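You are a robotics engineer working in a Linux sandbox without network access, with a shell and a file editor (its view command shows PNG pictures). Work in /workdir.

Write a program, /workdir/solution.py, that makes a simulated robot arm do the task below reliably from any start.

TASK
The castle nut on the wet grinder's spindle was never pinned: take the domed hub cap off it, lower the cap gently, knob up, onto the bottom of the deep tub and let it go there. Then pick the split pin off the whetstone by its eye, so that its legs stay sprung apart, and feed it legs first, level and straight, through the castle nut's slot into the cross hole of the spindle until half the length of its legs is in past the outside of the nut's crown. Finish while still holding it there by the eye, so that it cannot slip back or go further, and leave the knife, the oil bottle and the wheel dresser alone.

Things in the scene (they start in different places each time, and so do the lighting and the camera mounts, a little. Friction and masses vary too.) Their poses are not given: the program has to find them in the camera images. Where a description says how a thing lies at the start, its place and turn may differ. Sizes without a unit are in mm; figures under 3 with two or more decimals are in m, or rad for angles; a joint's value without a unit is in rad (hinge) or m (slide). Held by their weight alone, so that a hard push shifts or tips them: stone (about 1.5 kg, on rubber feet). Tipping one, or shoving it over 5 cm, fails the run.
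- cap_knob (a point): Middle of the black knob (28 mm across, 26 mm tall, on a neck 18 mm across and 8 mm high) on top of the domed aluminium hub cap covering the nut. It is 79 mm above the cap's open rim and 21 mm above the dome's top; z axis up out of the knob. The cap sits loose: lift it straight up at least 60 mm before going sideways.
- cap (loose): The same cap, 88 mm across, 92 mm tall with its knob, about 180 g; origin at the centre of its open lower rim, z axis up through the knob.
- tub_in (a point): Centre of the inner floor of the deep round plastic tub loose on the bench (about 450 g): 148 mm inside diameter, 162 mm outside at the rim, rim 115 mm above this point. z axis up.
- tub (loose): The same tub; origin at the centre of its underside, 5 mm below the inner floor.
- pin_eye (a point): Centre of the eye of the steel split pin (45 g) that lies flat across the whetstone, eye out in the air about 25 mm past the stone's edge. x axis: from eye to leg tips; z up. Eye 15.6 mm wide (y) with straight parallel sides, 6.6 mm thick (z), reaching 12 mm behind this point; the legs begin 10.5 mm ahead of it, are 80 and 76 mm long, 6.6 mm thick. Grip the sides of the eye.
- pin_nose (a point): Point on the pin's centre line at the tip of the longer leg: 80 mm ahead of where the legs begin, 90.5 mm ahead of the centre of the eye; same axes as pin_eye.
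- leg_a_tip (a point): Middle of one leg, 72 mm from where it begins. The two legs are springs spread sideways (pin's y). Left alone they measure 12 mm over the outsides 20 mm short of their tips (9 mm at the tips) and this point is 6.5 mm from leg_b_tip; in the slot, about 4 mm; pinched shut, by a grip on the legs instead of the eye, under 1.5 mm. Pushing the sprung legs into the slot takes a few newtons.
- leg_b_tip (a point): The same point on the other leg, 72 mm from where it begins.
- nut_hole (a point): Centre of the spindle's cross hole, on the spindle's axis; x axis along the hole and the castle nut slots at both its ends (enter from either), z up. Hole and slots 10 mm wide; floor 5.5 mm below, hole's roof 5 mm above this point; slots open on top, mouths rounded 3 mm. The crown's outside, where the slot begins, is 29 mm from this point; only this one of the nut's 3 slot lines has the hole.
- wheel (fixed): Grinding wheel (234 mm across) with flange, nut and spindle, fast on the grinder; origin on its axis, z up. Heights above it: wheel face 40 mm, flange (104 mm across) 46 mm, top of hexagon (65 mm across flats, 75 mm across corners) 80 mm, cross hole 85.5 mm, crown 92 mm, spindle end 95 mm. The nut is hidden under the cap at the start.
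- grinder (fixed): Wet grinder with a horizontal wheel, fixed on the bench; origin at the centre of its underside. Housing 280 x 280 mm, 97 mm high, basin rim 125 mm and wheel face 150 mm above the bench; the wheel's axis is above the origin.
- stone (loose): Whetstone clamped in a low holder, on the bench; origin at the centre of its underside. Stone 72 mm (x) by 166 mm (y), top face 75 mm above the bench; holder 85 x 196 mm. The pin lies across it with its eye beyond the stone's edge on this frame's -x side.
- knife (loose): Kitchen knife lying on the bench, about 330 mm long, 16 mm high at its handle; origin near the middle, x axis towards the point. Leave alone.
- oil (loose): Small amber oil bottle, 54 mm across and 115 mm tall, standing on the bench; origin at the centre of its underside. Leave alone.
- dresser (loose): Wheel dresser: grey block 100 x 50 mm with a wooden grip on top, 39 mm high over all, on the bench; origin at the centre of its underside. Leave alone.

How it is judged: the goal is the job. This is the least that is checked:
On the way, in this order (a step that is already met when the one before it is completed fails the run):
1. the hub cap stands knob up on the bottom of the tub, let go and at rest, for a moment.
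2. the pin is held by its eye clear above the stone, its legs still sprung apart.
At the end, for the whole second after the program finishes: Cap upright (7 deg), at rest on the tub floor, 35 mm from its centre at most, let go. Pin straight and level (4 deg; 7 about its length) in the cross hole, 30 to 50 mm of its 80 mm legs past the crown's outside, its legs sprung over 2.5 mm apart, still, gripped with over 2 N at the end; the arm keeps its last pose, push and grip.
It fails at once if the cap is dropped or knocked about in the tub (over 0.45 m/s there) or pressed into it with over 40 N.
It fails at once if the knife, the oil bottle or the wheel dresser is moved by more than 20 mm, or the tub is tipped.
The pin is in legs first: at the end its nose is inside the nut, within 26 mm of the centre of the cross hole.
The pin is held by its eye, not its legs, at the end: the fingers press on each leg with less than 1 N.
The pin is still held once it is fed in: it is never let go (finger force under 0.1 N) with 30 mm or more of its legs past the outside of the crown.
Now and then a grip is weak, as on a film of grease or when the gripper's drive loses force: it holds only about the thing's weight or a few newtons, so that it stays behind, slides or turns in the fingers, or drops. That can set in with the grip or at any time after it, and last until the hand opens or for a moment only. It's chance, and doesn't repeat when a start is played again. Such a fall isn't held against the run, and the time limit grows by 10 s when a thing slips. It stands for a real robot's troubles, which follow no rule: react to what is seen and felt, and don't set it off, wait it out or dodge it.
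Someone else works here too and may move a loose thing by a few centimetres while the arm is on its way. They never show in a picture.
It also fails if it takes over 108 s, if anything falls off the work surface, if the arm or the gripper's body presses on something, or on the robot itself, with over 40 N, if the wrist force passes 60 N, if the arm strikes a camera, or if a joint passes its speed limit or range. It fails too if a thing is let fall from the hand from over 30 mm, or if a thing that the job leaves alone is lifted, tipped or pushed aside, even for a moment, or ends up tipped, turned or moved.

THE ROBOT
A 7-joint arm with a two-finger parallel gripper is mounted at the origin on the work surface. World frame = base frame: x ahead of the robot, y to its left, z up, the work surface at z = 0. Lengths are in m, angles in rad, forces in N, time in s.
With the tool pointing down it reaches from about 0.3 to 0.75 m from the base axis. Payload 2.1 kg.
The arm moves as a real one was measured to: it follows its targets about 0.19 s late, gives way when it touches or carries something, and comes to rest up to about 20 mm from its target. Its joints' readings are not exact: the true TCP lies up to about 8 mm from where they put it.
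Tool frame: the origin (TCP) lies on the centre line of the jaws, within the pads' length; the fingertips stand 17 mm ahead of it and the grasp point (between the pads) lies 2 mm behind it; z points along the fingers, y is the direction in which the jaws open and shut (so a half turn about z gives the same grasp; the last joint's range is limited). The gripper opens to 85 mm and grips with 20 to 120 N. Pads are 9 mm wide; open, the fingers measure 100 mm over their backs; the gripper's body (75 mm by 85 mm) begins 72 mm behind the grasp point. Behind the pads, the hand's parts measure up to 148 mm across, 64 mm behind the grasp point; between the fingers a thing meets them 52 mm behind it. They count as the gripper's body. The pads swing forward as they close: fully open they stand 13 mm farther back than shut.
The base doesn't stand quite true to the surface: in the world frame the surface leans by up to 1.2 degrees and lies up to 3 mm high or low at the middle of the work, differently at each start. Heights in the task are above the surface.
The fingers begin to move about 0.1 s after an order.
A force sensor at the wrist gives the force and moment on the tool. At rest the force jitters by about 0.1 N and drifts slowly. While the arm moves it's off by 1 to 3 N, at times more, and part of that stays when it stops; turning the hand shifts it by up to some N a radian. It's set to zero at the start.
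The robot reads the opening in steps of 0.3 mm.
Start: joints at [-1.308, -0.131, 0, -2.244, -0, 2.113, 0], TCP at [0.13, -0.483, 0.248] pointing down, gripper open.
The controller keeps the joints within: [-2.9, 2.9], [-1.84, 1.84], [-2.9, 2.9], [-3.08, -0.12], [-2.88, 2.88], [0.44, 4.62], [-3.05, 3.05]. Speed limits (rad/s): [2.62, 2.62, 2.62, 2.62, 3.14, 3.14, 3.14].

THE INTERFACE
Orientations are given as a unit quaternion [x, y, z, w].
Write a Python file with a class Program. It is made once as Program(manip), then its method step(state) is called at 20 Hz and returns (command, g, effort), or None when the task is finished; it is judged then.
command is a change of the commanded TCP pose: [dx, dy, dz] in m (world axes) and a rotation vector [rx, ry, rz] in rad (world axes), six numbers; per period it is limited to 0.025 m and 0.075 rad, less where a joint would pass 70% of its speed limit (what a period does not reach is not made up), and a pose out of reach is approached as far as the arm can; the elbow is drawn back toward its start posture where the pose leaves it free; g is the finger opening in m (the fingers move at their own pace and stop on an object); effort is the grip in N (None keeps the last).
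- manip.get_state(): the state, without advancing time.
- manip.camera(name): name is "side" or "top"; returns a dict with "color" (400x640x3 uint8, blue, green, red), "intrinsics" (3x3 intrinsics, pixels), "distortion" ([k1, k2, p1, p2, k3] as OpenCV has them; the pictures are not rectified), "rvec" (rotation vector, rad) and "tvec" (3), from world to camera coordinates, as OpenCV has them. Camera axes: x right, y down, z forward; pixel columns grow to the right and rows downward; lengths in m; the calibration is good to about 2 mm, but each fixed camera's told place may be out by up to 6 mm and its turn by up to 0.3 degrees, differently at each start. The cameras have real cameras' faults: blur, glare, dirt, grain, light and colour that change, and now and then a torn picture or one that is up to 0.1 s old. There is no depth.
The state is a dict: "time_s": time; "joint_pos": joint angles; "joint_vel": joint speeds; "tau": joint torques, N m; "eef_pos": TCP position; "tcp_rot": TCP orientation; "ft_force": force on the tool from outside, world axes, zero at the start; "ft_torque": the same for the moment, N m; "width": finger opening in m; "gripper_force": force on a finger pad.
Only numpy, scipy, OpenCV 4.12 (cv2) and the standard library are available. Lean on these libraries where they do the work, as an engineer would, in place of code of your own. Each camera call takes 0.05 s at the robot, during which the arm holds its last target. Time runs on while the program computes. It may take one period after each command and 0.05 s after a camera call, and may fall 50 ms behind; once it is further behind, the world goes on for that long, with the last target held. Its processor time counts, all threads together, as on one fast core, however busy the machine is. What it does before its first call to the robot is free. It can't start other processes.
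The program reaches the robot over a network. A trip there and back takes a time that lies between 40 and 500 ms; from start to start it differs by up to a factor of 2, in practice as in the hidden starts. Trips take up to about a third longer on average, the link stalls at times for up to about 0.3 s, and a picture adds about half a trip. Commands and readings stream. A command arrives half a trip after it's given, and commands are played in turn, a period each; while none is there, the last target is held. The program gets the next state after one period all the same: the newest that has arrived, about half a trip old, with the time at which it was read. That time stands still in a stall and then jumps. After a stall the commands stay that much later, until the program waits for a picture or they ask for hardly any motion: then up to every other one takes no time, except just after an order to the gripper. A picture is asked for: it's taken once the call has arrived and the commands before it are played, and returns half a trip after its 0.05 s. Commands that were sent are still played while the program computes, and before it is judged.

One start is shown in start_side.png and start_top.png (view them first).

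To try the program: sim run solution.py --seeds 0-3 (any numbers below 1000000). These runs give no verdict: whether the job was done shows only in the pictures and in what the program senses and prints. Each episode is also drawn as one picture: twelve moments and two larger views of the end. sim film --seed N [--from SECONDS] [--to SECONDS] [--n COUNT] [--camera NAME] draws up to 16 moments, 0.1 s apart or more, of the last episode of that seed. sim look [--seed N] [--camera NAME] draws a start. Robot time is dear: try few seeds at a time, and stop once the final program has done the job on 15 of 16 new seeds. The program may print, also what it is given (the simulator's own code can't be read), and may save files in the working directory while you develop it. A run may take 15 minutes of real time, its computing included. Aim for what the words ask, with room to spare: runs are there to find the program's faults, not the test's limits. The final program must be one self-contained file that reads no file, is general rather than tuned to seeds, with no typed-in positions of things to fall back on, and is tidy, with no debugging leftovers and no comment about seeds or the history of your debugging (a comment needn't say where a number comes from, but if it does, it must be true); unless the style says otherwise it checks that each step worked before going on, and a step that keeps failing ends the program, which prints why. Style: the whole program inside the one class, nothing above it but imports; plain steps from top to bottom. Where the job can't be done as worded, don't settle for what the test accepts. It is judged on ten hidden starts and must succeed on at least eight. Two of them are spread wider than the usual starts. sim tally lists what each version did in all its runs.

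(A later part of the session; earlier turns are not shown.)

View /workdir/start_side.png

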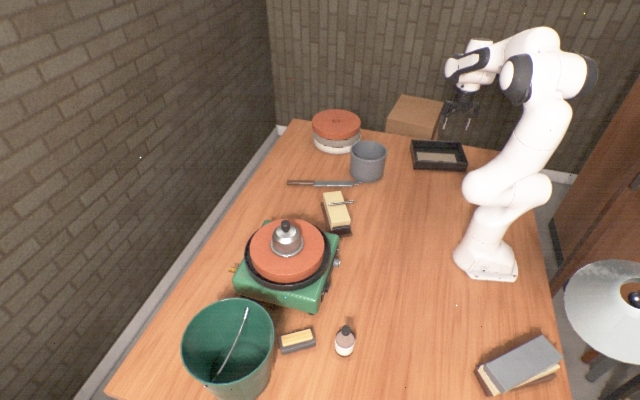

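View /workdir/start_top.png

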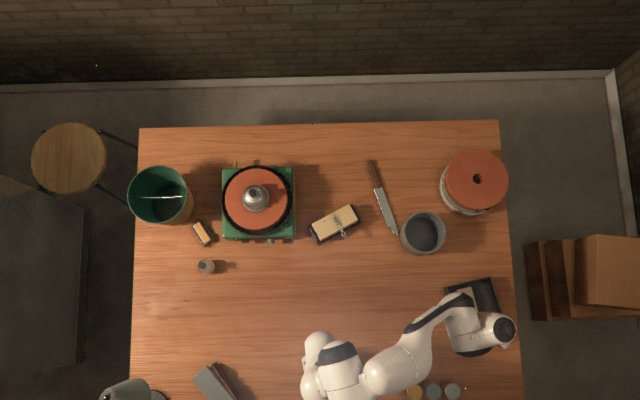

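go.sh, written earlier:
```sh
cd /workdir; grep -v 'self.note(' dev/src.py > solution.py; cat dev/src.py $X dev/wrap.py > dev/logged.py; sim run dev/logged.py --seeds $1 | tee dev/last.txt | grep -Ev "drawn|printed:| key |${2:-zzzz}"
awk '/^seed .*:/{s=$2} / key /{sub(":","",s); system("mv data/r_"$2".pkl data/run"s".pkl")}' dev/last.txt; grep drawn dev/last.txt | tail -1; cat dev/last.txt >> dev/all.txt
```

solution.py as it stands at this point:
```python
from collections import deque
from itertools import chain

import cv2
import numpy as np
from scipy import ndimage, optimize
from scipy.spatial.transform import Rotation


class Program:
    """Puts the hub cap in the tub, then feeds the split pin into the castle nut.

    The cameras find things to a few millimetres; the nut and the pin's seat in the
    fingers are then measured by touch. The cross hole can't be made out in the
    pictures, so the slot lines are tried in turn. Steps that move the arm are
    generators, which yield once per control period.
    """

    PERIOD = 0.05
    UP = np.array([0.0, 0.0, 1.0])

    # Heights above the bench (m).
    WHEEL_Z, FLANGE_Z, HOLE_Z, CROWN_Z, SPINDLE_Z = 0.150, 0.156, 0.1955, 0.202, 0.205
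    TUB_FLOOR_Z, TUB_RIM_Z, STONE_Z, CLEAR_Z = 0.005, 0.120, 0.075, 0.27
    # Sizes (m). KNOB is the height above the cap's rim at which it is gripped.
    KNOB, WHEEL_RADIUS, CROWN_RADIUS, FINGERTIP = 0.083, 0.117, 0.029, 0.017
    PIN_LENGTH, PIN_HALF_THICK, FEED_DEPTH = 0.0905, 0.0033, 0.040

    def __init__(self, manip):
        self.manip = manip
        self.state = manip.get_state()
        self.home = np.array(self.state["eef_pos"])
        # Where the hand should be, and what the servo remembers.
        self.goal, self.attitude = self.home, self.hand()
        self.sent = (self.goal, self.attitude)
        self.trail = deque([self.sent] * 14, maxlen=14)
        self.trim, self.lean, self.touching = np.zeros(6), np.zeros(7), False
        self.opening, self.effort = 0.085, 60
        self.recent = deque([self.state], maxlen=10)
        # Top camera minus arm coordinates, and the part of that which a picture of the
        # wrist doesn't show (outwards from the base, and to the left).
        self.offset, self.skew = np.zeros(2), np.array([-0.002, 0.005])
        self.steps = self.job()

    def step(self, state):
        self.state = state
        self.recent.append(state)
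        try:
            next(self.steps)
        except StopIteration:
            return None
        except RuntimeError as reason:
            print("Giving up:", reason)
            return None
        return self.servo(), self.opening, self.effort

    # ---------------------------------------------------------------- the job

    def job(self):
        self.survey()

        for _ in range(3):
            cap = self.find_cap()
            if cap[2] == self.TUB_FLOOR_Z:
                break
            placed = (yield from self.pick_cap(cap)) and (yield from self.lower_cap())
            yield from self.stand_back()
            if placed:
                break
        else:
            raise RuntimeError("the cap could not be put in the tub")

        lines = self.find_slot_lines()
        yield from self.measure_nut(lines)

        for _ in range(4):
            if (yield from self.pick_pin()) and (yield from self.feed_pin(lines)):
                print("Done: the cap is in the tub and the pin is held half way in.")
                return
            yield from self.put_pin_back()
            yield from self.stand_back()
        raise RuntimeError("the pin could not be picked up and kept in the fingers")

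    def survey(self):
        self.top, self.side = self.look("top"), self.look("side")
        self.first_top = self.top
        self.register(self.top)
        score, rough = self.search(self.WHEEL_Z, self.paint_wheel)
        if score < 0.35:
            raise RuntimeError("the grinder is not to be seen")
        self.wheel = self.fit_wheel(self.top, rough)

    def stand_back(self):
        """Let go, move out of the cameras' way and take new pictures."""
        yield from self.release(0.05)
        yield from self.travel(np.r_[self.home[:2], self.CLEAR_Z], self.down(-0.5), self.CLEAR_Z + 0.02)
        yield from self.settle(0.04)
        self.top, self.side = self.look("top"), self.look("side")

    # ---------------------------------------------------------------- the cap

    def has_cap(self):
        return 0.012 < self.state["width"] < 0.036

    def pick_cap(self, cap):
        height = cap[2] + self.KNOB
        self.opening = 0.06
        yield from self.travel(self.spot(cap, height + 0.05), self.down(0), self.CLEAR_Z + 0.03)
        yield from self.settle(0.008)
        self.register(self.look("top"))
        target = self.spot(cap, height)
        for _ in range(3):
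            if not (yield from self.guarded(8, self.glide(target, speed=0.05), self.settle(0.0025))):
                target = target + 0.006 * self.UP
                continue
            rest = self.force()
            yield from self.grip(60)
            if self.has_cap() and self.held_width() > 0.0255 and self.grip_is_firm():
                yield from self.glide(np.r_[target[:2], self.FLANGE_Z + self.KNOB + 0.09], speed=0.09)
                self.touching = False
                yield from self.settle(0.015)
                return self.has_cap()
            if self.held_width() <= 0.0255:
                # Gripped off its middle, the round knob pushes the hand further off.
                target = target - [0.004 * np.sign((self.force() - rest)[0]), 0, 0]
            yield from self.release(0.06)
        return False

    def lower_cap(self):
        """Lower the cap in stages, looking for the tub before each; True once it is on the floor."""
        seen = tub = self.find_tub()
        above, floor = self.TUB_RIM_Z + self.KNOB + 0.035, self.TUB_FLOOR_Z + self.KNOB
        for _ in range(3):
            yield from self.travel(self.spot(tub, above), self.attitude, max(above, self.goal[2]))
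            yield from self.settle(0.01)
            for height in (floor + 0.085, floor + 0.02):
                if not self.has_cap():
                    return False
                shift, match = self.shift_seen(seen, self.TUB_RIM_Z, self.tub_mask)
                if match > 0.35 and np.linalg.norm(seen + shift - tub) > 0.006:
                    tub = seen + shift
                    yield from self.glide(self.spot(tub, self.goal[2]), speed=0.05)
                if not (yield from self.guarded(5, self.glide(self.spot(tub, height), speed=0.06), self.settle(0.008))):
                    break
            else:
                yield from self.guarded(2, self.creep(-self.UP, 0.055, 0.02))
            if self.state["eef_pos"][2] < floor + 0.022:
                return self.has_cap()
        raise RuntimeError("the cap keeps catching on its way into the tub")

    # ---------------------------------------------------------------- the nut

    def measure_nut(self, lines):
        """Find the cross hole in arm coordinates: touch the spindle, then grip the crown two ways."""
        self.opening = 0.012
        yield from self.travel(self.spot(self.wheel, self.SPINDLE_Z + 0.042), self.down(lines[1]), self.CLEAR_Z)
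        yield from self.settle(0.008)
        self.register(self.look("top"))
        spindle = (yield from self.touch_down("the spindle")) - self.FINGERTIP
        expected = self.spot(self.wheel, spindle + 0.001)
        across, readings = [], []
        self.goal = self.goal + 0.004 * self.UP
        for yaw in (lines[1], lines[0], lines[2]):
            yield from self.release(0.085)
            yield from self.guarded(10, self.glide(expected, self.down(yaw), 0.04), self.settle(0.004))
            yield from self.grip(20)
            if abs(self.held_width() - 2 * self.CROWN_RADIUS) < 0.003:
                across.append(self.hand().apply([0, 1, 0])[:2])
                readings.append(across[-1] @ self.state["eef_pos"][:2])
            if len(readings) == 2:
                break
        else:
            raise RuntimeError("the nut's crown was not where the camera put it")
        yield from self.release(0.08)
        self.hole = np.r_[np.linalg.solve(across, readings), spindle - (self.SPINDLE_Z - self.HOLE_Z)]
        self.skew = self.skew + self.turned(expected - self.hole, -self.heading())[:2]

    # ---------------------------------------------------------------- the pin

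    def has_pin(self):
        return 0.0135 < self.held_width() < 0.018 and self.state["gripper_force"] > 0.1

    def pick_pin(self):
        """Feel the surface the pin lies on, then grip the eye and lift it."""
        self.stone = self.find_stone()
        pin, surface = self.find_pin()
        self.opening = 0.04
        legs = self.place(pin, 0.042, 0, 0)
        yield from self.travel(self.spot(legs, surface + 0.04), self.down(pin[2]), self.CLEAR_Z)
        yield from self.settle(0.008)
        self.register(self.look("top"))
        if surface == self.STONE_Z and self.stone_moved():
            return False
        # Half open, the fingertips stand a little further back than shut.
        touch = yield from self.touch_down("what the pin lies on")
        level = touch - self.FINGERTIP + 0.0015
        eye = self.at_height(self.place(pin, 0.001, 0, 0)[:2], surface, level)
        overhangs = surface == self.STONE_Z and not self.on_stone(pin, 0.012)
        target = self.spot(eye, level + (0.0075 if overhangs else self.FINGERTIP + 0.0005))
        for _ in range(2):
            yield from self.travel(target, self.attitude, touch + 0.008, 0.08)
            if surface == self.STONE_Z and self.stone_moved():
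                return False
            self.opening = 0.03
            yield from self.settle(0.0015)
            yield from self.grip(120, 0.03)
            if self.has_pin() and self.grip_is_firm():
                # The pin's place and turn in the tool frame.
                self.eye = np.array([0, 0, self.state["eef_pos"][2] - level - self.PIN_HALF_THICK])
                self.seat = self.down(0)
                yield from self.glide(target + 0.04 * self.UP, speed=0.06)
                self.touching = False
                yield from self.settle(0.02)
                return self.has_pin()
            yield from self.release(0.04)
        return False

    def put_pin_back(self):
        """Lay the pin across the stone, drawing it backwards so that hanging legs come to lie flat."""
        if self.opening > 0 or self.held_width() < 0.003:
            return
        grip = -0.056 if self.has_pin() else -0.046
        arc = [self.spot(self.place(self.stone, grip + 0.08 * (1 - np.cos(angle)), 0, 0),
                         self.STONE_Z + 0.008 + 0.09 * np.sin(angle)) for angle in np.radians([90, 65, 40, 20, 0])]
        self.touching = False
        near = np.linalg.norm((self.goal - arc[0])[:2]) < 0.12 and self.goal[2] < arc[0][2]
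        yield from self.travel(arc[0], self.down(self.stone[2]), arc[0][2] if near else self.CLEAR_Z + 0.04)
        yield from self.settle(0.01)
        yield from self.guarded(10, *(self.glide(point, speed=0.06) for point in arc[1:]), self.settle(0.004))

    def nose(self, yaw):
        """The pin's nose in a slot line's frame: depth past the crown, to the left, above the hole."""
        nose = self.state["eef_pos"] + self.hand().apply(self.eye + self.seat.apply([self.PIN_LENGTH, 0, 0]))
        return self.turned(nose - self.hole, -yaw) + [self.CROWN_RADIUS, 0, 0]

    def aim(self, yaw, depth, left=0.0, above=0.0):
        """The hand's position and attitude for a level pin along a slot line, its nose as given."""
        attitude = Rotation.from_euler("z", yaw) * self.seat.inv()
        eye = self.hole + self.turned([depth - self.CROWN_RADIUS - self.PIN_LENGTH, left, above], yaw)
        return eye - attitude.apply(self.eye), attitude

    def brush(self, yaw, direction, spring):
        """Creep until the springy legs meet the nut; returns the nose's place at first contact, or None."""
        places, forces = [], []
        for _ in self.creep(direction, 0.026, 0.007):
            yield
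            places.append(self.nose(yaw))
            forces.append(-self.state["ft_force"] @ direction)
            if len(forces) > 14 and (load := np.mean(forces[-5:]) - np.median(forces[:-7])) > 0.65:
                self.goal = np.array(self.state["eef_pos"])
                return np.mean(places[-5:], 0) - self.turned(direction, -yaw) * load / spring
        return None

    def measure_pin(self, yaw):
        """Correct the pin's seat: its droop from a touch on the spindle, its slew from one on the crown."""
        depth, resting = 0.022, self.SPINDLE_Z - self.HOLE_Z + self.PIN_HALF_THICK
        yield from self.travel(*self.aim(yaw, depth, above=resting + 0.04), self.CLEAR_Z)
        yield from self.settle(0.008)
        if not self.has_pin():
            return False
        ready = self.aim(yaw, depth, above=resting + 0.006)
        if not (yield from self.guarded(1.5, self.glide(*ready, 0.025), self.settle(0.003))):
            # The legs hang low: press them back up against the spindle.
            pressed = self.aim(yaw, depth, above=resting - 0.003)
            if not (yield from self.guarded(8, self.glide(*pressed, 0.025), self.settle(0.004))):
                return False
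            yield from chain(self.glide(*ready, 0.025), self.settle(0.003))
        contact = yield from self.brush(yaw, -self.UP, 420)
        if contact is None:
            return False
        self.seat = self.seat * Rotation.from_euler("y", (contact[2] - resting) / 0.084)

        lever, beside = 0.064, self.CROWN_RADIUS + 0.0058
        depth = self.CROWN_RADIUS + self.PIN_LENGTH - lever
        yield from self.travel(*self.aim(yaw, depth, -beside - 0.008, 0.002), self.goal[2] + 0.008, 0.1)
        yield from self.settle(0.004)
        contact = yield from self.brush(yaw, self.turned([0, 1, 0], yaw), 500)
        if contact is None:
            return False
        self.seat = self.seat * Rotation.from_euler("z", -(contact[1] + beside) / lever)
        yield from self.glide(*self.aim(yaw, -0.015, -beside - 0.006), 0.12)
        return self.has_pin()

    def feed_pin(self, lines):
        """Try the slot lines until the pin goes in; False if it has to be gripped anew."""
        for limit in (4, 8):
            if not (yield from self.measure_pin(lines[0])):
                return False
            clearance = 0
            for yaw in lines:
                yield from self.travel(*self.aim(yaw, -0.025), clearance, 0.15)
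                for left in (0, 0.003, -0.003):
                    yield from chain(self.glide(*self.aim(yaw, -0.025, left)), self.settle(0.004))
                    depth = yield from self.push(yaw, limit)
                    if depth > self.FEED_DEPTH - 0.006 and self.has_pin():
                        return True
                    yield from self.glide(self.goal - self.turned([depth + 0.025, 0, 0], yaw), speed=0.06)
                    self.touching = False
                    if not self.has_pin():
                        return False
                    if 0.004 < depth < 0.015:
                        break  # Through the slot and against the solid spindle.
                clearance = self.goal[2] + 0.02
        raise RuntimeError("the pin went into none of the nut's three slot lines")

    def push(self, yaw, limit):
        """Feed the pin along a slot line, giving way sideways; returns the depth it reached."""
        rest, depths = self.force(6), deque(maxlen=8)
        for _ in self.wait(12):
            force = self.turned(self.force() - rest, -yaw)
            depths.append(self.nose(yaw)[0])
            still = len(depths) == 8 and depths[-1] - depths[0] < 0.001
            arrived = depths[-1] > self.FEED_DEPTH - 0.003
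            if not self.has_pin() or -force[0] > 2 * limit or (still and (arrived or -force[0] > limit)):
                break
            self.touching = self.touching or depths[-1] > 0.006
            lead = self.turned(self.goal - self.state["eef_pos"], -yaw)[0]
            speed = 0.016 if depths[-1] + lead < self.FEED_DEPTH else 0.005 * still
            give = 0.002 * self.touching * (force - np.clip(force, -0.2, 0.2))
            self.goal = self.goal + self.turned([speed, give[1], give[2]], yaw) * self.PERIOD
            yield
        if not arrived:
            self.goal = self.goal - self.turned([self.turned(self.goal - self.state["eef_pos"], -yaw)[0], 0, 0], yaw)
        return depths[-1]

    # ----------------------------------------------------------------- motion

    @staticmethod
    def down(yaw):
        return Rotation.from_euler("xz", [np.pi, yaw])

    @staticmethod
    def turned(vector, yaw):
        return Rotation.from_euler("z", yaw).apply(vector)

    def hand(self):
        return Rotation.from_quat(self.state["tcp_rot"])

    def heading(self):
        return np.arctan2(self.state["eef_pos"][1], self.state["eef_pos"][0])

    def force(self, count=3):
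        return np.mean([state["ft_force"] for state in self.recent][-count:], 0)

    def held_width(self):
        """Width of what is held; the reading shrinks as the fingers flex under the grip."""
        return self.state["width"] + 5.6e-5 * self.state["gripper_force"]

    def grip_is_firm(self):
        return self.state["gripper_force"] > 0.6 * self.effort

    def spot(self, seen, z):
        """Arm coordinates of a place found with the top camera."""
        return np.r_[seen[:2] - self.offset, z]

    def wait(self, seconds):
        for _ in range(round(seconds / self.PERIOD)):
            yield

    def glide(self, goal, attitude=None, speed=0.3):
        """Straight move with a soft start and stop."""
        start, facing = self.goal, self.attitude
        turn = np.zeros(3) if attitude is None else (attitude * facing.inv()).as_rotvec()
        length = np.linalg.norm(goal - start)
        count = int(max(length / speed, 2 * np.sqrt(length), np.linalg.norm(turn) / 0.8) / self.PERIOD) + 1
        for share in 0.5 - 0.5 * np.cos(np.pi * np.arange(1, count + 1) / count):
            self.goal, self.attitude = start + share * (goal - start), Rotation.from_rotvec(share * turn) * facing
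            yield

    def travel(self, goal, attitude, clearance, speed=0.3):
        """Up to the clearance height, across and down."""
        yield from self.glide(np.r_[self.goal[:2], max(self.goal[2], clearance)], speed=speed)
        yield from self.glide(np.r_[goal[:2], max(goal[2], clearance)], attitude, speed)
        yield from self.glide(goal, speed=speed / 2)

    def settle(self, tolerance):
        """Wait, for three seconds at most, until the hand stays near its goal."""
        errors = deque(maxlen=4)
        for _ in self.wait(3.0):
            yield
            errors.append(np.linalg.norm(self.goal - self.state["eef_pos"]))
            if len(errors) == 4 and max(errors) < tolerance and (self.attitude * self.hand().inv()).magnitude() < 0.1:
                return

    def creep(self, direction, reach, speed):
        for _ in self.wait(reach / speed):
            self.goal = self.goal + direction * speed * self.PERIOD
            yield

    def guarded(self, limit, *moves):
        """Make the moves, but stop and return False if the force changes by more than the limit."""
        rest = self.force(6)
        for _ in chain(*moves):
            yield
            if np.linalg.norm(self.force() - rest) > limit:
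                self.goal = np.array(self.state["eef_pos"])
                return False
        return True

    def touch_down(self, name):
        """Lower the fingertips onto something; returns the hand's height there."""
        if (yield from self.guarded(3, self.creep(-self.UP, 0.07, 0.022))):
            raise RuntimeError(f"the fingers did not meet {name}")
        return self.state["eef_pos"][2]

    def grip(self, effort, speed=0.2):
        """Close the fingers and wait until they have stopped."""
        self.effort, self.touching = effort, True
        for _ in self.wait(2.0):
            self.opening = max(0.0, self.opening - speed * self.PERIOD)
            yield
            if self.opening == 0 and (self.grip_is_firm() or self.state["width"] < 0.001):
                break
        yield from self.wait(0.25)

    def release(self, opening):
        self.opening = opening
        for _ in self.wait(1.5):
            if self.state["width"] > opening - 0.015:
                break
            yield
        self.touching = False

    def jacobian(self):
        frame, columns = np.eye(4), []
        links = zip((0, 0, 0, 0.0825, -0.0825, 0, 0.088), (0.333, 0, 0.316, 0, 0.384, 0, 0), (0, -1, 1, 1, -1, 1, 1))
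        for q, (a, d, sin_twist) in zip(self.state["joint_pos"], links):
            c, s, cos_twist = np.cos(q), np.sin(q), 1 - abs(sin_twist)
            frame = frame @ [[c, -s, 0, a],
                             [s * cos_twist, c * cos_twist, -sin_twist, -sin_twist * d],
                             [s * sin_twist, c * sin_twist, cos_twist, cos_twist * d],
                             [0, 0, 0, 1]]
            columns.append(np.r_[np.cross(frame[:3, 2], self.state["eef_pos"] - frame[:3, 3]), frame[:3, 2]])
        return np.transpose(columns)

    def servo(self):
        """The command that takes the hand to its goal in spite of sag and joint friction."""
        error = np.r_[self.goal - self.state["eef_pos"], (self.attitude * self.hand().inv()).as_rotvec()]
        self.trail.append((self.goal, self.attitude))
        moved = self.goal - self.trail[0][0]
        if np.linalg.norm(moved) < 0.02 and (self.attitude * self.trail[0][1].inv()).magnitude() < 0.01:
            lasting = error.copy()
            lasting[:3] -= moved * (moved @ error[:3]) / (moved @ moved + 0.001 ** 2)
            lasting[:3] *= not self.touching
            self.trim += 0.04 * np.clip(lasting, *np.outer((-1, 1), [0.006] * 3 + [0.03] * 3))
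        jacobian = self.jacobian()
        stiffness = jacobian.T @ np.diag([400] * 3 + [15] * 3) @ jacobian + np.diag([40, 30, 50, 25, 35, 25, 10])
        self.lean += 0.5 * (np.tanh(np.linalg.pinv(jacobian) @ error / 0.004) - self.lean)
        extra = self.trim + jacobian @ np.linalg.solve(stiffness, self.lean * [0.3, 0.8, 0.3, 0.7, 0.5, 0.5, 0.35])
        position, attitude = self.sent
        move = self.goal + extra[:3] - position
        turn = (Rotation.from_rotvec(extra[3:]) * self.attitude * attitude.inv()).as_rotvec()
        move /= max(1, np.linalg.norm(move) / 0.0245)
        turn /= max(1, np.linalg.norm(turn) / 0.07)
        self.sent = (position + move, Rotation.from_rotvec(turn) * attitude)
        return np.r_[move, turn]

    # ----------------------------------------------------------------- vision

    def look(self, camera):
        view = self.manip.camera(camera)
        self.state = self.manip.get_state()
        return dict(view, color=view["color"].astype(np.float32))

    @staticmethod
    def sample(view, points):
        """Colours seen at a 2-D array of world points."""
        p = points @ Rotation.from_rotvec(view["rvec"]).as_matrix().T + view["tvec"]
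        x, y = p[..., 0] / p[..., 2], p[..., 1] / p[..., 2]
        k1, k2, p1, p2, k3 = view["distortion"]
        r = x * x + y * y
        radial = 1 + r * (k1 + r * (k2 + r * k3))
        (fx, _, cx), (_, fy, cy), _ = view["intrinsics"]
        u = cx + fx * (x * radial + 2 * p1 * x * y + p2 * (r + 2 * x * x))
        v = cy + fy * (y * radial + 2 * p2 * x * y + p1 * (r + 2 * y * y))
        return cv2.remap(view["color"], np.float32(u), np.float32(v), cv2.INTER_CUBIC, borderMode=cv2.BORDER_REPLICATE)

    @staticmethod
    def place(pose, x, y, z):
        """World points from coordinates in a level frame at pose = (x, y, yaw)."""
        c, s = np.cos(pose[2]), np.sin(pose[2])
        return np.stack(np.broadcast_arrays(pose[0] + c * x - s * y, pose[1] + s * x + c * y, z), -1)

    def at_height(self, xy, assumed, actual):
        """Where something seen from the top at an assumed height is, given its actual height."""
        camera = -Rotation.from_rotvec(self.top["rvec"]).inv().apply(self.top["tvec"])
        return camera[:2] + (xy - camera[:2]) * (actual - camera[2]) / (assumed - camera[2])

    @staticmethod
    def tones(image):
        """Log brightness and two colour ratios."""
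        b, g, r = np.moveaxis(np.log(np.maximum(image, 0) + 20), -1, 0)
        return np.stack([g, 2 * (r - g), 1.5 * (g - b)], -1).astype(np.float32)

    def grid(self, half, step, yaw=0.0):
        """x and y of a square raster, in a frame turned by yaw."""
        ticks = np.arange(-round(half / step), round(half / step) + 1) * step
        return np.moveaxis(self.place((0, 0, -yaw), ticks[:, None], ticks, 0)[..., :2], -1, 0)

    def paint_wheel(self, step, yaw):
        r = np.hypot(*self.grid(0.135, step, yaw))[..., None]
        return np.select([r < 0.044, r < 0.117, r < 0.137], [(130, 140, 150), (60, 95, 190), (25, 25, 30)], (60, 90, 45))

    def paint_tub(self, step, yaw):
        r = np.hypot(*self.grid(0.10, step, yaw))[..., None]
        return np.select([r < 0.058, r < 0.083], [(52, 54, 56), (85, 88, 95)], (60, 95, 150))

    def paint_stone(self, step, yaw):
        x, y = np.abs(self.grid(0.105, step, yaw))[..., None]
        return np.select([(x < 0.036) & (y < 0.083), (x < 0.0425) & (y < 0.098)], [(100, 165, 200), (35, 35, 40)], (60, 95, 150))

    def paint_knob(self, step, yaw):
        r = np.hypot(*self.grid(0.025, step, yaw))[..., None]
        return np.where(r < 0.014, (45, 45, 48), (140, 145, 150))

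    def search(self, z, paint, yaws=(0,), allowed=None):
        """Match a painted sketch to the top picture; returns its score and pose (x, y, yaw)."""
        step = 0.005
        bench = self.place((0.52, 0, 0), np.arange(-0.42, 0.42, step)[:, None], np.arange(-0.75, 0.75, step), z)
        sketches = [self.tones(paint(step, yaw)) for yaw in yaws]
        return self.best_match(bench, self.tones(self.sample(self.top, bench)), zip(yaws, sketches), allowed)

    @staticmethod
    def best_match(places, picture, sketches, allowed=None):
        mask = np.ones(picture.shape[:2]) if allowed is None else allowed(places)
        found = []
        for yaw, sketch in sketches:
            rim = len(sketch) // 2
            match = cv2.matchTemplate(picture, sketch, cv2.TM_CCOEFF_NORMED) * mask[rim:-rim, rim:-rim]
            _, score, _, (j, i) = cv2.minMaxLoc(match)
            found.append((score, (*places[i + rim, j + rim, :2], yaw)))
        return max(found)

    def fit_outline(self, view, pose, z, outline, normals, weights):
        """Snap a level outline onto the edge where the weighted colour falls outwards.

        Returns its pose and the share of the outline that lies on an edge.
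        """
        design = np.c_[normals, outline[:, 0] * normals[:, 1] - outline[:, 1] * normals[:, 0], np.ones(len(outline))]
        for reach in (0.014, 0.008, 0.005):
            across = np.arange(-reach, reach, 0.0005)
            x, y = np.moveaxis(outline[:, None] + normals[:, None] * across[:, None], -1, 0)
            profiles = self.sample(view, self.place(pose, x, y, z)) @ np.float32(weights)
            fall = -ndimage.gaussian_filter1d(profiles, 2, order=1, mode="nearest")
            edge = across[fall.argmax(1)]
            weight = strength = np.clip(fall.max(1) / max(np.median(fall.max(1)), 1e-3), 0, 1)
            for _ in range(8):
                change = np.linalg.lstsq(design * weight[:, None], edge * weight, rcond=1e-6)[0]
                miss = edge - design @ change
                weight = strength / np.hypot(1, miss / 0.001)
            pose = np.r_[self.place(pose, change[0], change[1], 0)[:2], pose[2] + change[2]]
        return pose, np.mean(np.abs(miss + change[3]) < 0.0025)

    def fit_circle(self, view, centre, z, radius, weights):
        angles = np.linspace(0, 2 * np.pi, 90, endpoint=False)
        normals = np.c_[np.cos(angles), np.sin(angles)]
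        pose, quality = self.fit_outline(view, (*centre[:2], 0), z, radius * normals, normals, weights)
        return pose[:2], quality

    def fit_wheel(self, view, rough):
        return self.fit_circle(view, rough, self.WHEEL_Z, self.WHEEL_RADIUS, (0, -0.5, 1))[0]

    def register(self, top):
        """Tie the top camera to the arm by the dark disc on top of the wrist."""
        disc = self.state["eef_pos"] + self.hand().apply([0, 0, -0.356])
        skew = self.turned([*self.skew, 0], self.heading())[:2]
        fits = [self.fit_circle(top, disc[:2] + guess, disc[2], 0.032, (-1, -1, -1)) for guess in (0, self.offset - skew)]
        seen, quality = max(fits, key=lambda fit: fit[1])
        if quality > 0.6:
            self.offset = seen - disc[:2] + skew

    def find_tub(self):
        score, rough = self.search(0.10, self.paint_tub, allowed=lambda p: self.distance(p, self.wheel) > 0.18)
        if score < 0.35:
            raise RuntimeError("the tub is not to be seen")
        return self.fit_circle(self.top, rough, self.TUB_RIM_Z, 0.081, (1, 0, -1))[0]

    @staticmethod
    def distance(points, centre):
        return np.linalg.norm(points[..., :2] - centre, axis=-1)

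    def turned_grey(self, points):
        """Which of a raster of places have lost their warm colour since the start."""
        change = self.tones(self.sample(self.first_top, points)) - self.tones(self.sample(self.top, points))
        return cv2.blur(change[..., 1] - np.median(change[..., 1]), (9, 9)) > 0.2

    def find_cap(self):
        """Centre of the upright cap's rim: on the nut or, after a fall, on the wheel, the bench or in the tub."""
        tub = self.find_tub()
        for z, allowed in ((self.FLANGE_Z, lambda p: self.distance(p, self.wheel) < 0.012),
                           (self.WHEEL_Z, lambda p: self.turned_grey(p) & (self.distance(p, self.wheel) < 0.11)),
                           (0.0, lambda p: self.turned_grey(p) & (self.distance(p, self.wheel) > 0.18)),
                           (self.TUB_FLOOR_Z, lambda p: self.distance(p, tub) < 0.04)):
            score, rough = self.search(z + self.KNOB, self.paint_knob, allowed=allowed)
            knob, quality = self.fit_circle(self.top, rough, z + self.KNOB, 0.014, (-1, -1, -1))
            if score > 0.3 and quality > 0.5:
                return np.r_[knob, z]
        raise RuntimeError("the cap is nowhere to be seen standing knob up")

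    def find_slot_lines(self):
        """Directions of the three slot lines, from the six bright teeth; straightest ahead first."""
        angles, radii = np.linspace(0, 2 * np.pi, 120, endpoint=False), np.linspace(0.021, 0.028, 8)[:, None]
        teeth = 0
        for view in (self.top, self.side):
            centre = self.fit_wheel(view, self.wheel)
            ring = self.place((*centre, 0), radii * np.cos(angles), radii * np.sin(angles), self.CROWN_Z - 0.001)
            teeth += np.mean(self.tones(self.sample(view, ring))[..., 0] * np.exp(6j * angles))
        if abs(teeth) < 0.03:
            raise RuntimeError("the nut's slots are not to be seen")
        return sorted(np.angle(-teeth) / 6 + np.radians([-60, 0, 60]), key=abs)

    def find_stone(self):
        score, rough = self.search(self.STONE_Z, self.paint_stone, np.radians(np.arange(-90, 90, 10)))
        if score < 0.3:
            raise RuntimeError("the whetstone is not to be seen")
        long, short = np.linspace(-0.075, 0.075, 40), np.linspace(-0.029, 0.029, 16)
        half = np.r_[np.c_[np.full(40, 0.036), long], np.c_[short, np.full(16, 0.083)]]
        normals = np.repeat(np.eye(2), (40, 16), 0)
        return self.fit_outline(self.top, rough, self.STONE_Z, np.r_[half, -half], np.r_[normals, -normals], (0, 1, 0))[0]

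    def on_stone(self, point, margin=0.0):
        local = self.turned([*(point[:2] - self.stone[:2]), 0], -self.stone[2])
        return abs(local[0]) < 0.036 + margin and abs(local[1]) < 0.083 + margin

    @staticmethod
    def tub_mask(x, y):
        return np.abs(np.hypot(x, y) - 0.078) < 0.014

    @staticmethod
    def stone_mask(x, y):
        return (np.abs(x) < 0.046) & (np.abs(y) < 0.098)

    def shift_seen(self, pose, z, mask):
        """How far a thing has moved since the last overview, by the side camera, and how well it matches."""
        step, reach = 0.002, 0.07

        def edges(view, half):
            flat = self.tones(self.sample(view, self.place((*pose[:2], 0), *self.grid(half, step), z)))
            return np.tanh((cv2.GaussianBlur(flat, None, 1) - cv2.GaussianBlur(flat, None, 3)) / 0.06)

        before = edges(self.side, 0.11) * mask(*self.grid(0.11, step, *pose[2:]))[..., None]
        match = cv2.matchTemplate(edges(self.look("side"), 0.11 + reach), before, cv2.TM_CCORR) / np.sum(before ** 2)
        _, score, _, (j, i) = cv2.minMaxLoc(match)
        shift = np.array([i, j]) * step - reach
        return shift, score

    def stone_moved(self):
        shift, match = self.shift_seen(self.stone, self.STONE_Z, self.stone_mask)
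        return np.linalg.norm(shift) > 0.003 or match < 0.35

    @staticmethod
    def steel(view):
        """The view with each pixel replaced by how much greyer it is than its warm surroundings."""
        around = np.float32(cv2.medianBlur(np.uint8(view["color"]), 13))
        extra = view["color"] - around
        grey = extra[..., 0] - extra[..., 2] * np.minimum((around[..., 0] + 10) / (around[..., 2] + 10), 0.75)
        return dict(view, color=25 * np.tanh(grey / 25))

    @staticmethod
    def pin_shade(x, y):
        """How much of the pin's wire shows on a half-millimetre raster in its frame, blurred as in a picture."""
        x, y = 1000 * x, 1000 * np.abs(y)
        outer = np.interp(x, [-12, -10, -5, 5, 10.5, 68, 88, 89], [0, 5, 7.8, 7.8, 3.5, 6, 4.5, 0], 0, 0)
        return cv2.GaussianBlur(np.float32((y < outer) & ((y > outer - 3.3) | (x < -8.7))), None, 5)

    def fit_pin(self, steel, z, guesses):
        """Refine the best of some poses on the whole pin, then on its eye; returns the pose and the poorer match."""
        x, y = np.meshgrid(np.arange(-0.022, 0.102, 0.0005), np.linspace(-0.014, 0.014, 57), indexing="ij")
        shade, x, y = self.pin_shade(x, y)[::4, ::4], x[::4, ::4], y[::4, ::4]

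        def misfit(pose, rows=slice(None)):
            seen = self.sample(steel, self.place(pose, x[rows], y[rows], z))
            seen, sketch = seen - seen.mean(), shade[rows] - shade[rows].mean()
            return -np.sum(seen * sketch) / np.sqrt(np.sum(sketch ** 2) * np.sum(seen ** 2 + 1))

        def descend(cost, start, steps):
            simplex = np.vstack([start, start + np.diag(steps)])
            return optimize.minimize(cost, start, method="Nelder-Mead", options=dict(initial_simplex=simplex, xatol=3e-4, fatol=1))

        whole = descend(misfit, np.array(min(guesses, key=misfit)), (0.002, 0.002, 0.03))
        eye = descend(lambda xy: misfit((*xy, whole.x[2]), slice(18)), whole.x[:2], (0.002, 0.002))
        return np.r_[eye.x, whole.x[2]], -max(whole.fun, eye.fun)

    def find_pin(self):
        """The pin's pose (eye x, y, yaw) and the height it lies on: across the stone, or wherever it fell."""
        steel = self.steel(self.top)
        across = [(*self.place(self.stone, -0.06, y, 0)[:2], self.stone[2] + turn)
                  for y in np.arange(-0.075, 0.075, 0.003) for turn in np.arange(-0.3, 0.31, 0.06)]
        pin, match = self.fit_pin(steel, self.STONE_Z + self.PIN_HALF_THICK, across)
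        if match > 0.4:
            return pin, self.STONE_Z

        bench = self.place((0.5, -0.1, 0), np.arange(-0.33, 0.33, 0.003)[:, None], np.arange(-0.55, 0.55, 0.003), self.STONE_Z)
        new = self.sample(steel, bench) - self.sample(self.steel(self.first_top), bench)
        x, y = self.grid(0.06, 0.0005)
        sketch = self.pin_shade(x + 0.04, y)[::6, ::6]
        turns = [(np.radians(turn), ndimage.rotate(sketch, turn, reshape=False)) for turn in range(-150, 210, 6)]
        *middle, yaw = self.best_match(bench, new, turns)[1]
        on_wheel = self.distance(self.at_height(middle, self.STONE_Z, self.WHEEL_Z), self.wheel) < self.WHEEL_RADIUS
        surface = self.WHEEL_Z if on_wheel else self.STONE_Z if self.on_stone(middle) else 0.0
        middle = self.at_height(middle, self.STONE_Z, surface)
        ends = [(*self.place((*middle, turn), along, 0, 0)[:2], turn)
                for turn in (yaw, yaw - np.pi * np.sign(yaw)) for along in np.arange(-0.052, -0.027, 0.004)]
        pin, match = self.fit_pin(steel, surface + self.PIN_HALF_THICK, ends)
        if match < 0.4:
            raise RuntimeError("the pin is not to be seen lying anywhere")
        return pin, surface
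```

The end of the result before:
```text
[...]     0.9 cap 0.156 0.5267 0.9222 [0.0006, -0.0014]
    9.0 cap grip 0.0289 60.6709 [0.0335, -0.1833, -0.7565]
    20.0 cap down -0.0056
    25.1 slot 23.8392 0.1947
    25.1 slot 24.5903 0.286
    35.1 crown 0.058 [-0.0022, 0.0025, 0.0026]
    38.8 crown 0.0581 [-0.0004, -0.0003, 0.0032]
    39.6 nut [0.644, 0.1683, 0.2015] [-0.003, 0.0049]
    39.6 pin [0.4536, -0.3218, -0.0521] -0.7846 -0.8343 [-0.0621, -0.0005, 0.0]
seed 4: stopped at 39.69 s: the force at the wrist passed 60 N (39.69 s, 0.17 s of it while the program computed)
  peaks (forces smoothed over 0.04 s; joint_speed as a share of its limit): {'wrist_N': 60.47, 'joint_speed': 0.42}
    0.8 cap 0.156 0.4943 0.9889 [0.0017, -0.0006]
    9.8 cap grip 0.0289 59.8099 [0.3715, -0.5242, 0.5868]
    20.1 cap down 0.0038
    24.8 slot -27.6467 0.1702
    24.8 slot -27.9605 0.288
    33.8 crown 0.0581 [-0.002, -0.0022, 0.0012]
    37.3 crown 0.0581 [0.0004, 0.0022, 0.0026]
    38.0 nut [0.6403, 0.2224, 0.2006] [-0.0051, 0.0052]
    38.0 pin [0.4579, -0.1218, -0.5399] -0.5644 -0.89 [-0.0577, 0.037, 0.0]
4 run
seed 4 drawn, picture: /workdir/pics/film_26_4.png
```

```bash
cd /workdir; python3 - <<'E'
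s=open('dev/src.py').read()
s=s.replace('''        yield from self.release(0.08)
''','''        yield from self.release(0.085)
        yield from chain(self.glide(expected + 0.05 * self.UP), self.settle(0.028))
''')
open('dev/src.py','w').write(s)
E
bash dev/go.sh 0,1,2,4 'offset|shift| tub 0| cap |slot|crown'
```

```text
seed 0: stopped at 45.22 s: the program stopped with an error, or used up its computing time (45.22 s, 0.18 s of it while the program computed)
  peaks (forces smoothed over 0.04 s; joint_speed as a share of its limit): {'wrist_N': 11.24, 'joint_speed': 0.4}
    Traceback (most recent call last):
      File "/workdir/dev/logged.py", line 747, in step
        o=_P.step(s,st)
      File "/workdir/dev/logged.py", line 49, in step
        next(self.steps)
        ~~~~^^^^^^^^^^^^
      File "/workdir/dev/logged.py", line 77, in job
        if (yield from self.pick_pin()) and (yield from self.feed_pin(lines)):
            ^^^^^^^^^^^^^^^^^^^^^^^^^^
      File "/workdir/dev/logged.py", line 205, in pick_pin
        self.note("level", level, overhangs)
        ~~~~~~~~~^^^^^^^^^^^^^^^^^^^^^^^^^^^
      File "/workdir/dev/logged.py", line 737, in note
        print('%.1f'%s.state['time_s'],*[x if isinstance(x,str) or x is None else _np.round(x,4).tolist() for x in a])
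                                                                                  ~~~~~~~~~^^^^^
    numpy._core._exceptions._UFuncOutputCastingError: Cannot cast ufunc 'multiply' output from dtype('float64') to dtype('bool') with casting rule 'same_kind'
    39.2 nut [0.5897, 0.0971, 0.2028] [-0.0051, 0.0055]
    39.2 pin [0.5321, -0.1932, -0.3316] -0.6698 -0.9122 [-0.0629, -0.0312, 0.0]
seed 1: stopped at 39.28 s: the program stopped with an error, or used up its computing time (39.28 s, 0.18 s of it while the program computed)
  peaks (forces smoothed over 0.04 s; joint_speed as a share of its limit): {'wrist_N': 11.77, 'joint_speed': 0.42}
    Traceback (most recent call last):
      File "/workdir/dev/logged.py", line 747, in step
        o=_P.step(s,st)
      File "/workdir/dev/logged.py", line 49, in step
        next(self.steps)
        ~~~~^^^^^^^^^^^^
      File "/workdir/dev/logged.py", line 77, in job
        if (yield from self.pick_pin()) and (yield from self.feed_pin(lines)):
            ^^^^^^^^^^^^^^^^^^^^^^^^^^
      File "/workdir/dev/logged.py", line 205, in pick_pin
        self.note("level", level, overhangs)
        ~~~~~~~~~^^^^^^^^^^^^^^^^^^^^^^^^^^^
      File "/workdir/dev/logged.py", line 737, in note
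        print('%.1f'%s.state['time_s'],*[x if isinstance(x,str) or x is None else _np.round(x,4).tolist() for x in a])
                                                                                  ~~~~~~~~~^^^^^
    numpy._core._exceptions._UFuncOutputCastingError: Cannot cast ufunc 'multiply' output from dtype('float64') to dtype('bool') with casting rule 'same_kind'
    33.0 nut [0.4641, 0.2191, 0.1999] [-0.0027, 0.0062]
    33.0 pin [0.3511, -0.4253, -0.3501] -0.7178 -0.9203 [-0.0596, -0.02, 0.0]
seed 2: stopped at 47.88 s: the program stopped with an error, or used up its computing time (47.88 s, 0.19 s of it while the program computed)
  peaks (forces smoothed over 0.04 s; joint_speed as a share of its limit): {'wrist_N': 11.79, 'joint_speed': 0.45}; upsets: ['tub was moved 19 mm at 14.8 s']
    Traceback (most recent call last):
      File "/workdir/dev/logged.py", line 747, in step
        o=_P.step(s,st)
      File "/workdir/dev/logged.py", line 49, in step
        next(self.steps)
        ~~~~^^^^^^^^^^^^
      File "/workdir/dev/logged.py", line 77, in job
        if (yield from self.pick_pin()) and (yield from self.feed_pin(lines)):
            ^^^^^^^^^^^^^^^^^^^^^^^^^^
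      File "/workdir/dev/logged.py", line 205, in pick_pin
        self.note("level", level, overhangs)
        ~~~~~~~~~^^^^^^^^^^^^^^^^^^^^^^^^^^^
      File "/workdir/dev/logged.py", line 737, in note
        print('%.1f'%s.state['time_s'],*[x if isinstance(x,str) or x is None else _np.round(x,4).tolist() for x in a])
                                                                                  ~~~~~~~~~^^^^^
    numpy._core._exceptions._UFuncOutputCastingError: Cannot cast ufunc 'multiply' output from dtype('float64') to dtype('bool') with casting rule 'same_kind'
    40.8 nut [0.644, 0.1683, 0.2015] [-0.003, 0.0049]
    40.8 pin [0.4536, -0.3218, -0.0521] -0.7846 -0.8343 [-0.0621, -0.0005, 0.0]
seed 4: stopped at 45.23 s: the program stopped with an error, or used up its computing time (45.23 s, 0.19 s of it while the program computed)
  peaks (forces smoothed over 0.04 s; joint_speed as a share of its limit): {'wrist_N': 8.02, 'joint_speed': 0.42}
    Traceback (most recent call last):
      File "/workdir/dev/logged.py", line 747, in step
        o=_P.step(s,st)
      File "/workdir/dev/logged.py", line 49, in step
        next(self.steps)
        ~~~~^^^^^^^^^^^^
      File "/workdir/dev/logged.py", line 77, in job
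        if (yield from self.pick_pin()) and (yield from self.feed_pin(lines)):
            ^^^^^^^^^^^^^^^^^^^^^^^^^^
      File "/workdir/dev/logged.py", line 205, in pick_pin
        self.note("level", level, overhangs)
        ~~~~~~~~~^^^^^^^^^^^^^^^^^^^^^^^^^^^
      File "/workdir/dev/logged.py", line 737, in note
        print('%.1f'%s.state['time_s'],*[x if isinstance(x,str) or x is None else _np.round(x,4).tolist() for x in a])
                                                                                  ~~~~~~~~~^^^^^
    numpy._core._exceptions._UFuncOutputCastingError: Cannot cast ufunc 'multiply' output from dtype('float64') to dtype('bool') with casting rule 'same_kind'
    39.1 nut [0.6403, 0.2224, 0.2006] [-0.0051, 0.0052]
    39.1 pin [0.4579, -0.1218, -0.5399] -0.5644 -0.89 [-0.0577, 0.037, 0.0]
4 run
seed 4 drawn, picture: /workdir/pics/film_30_4.png
```

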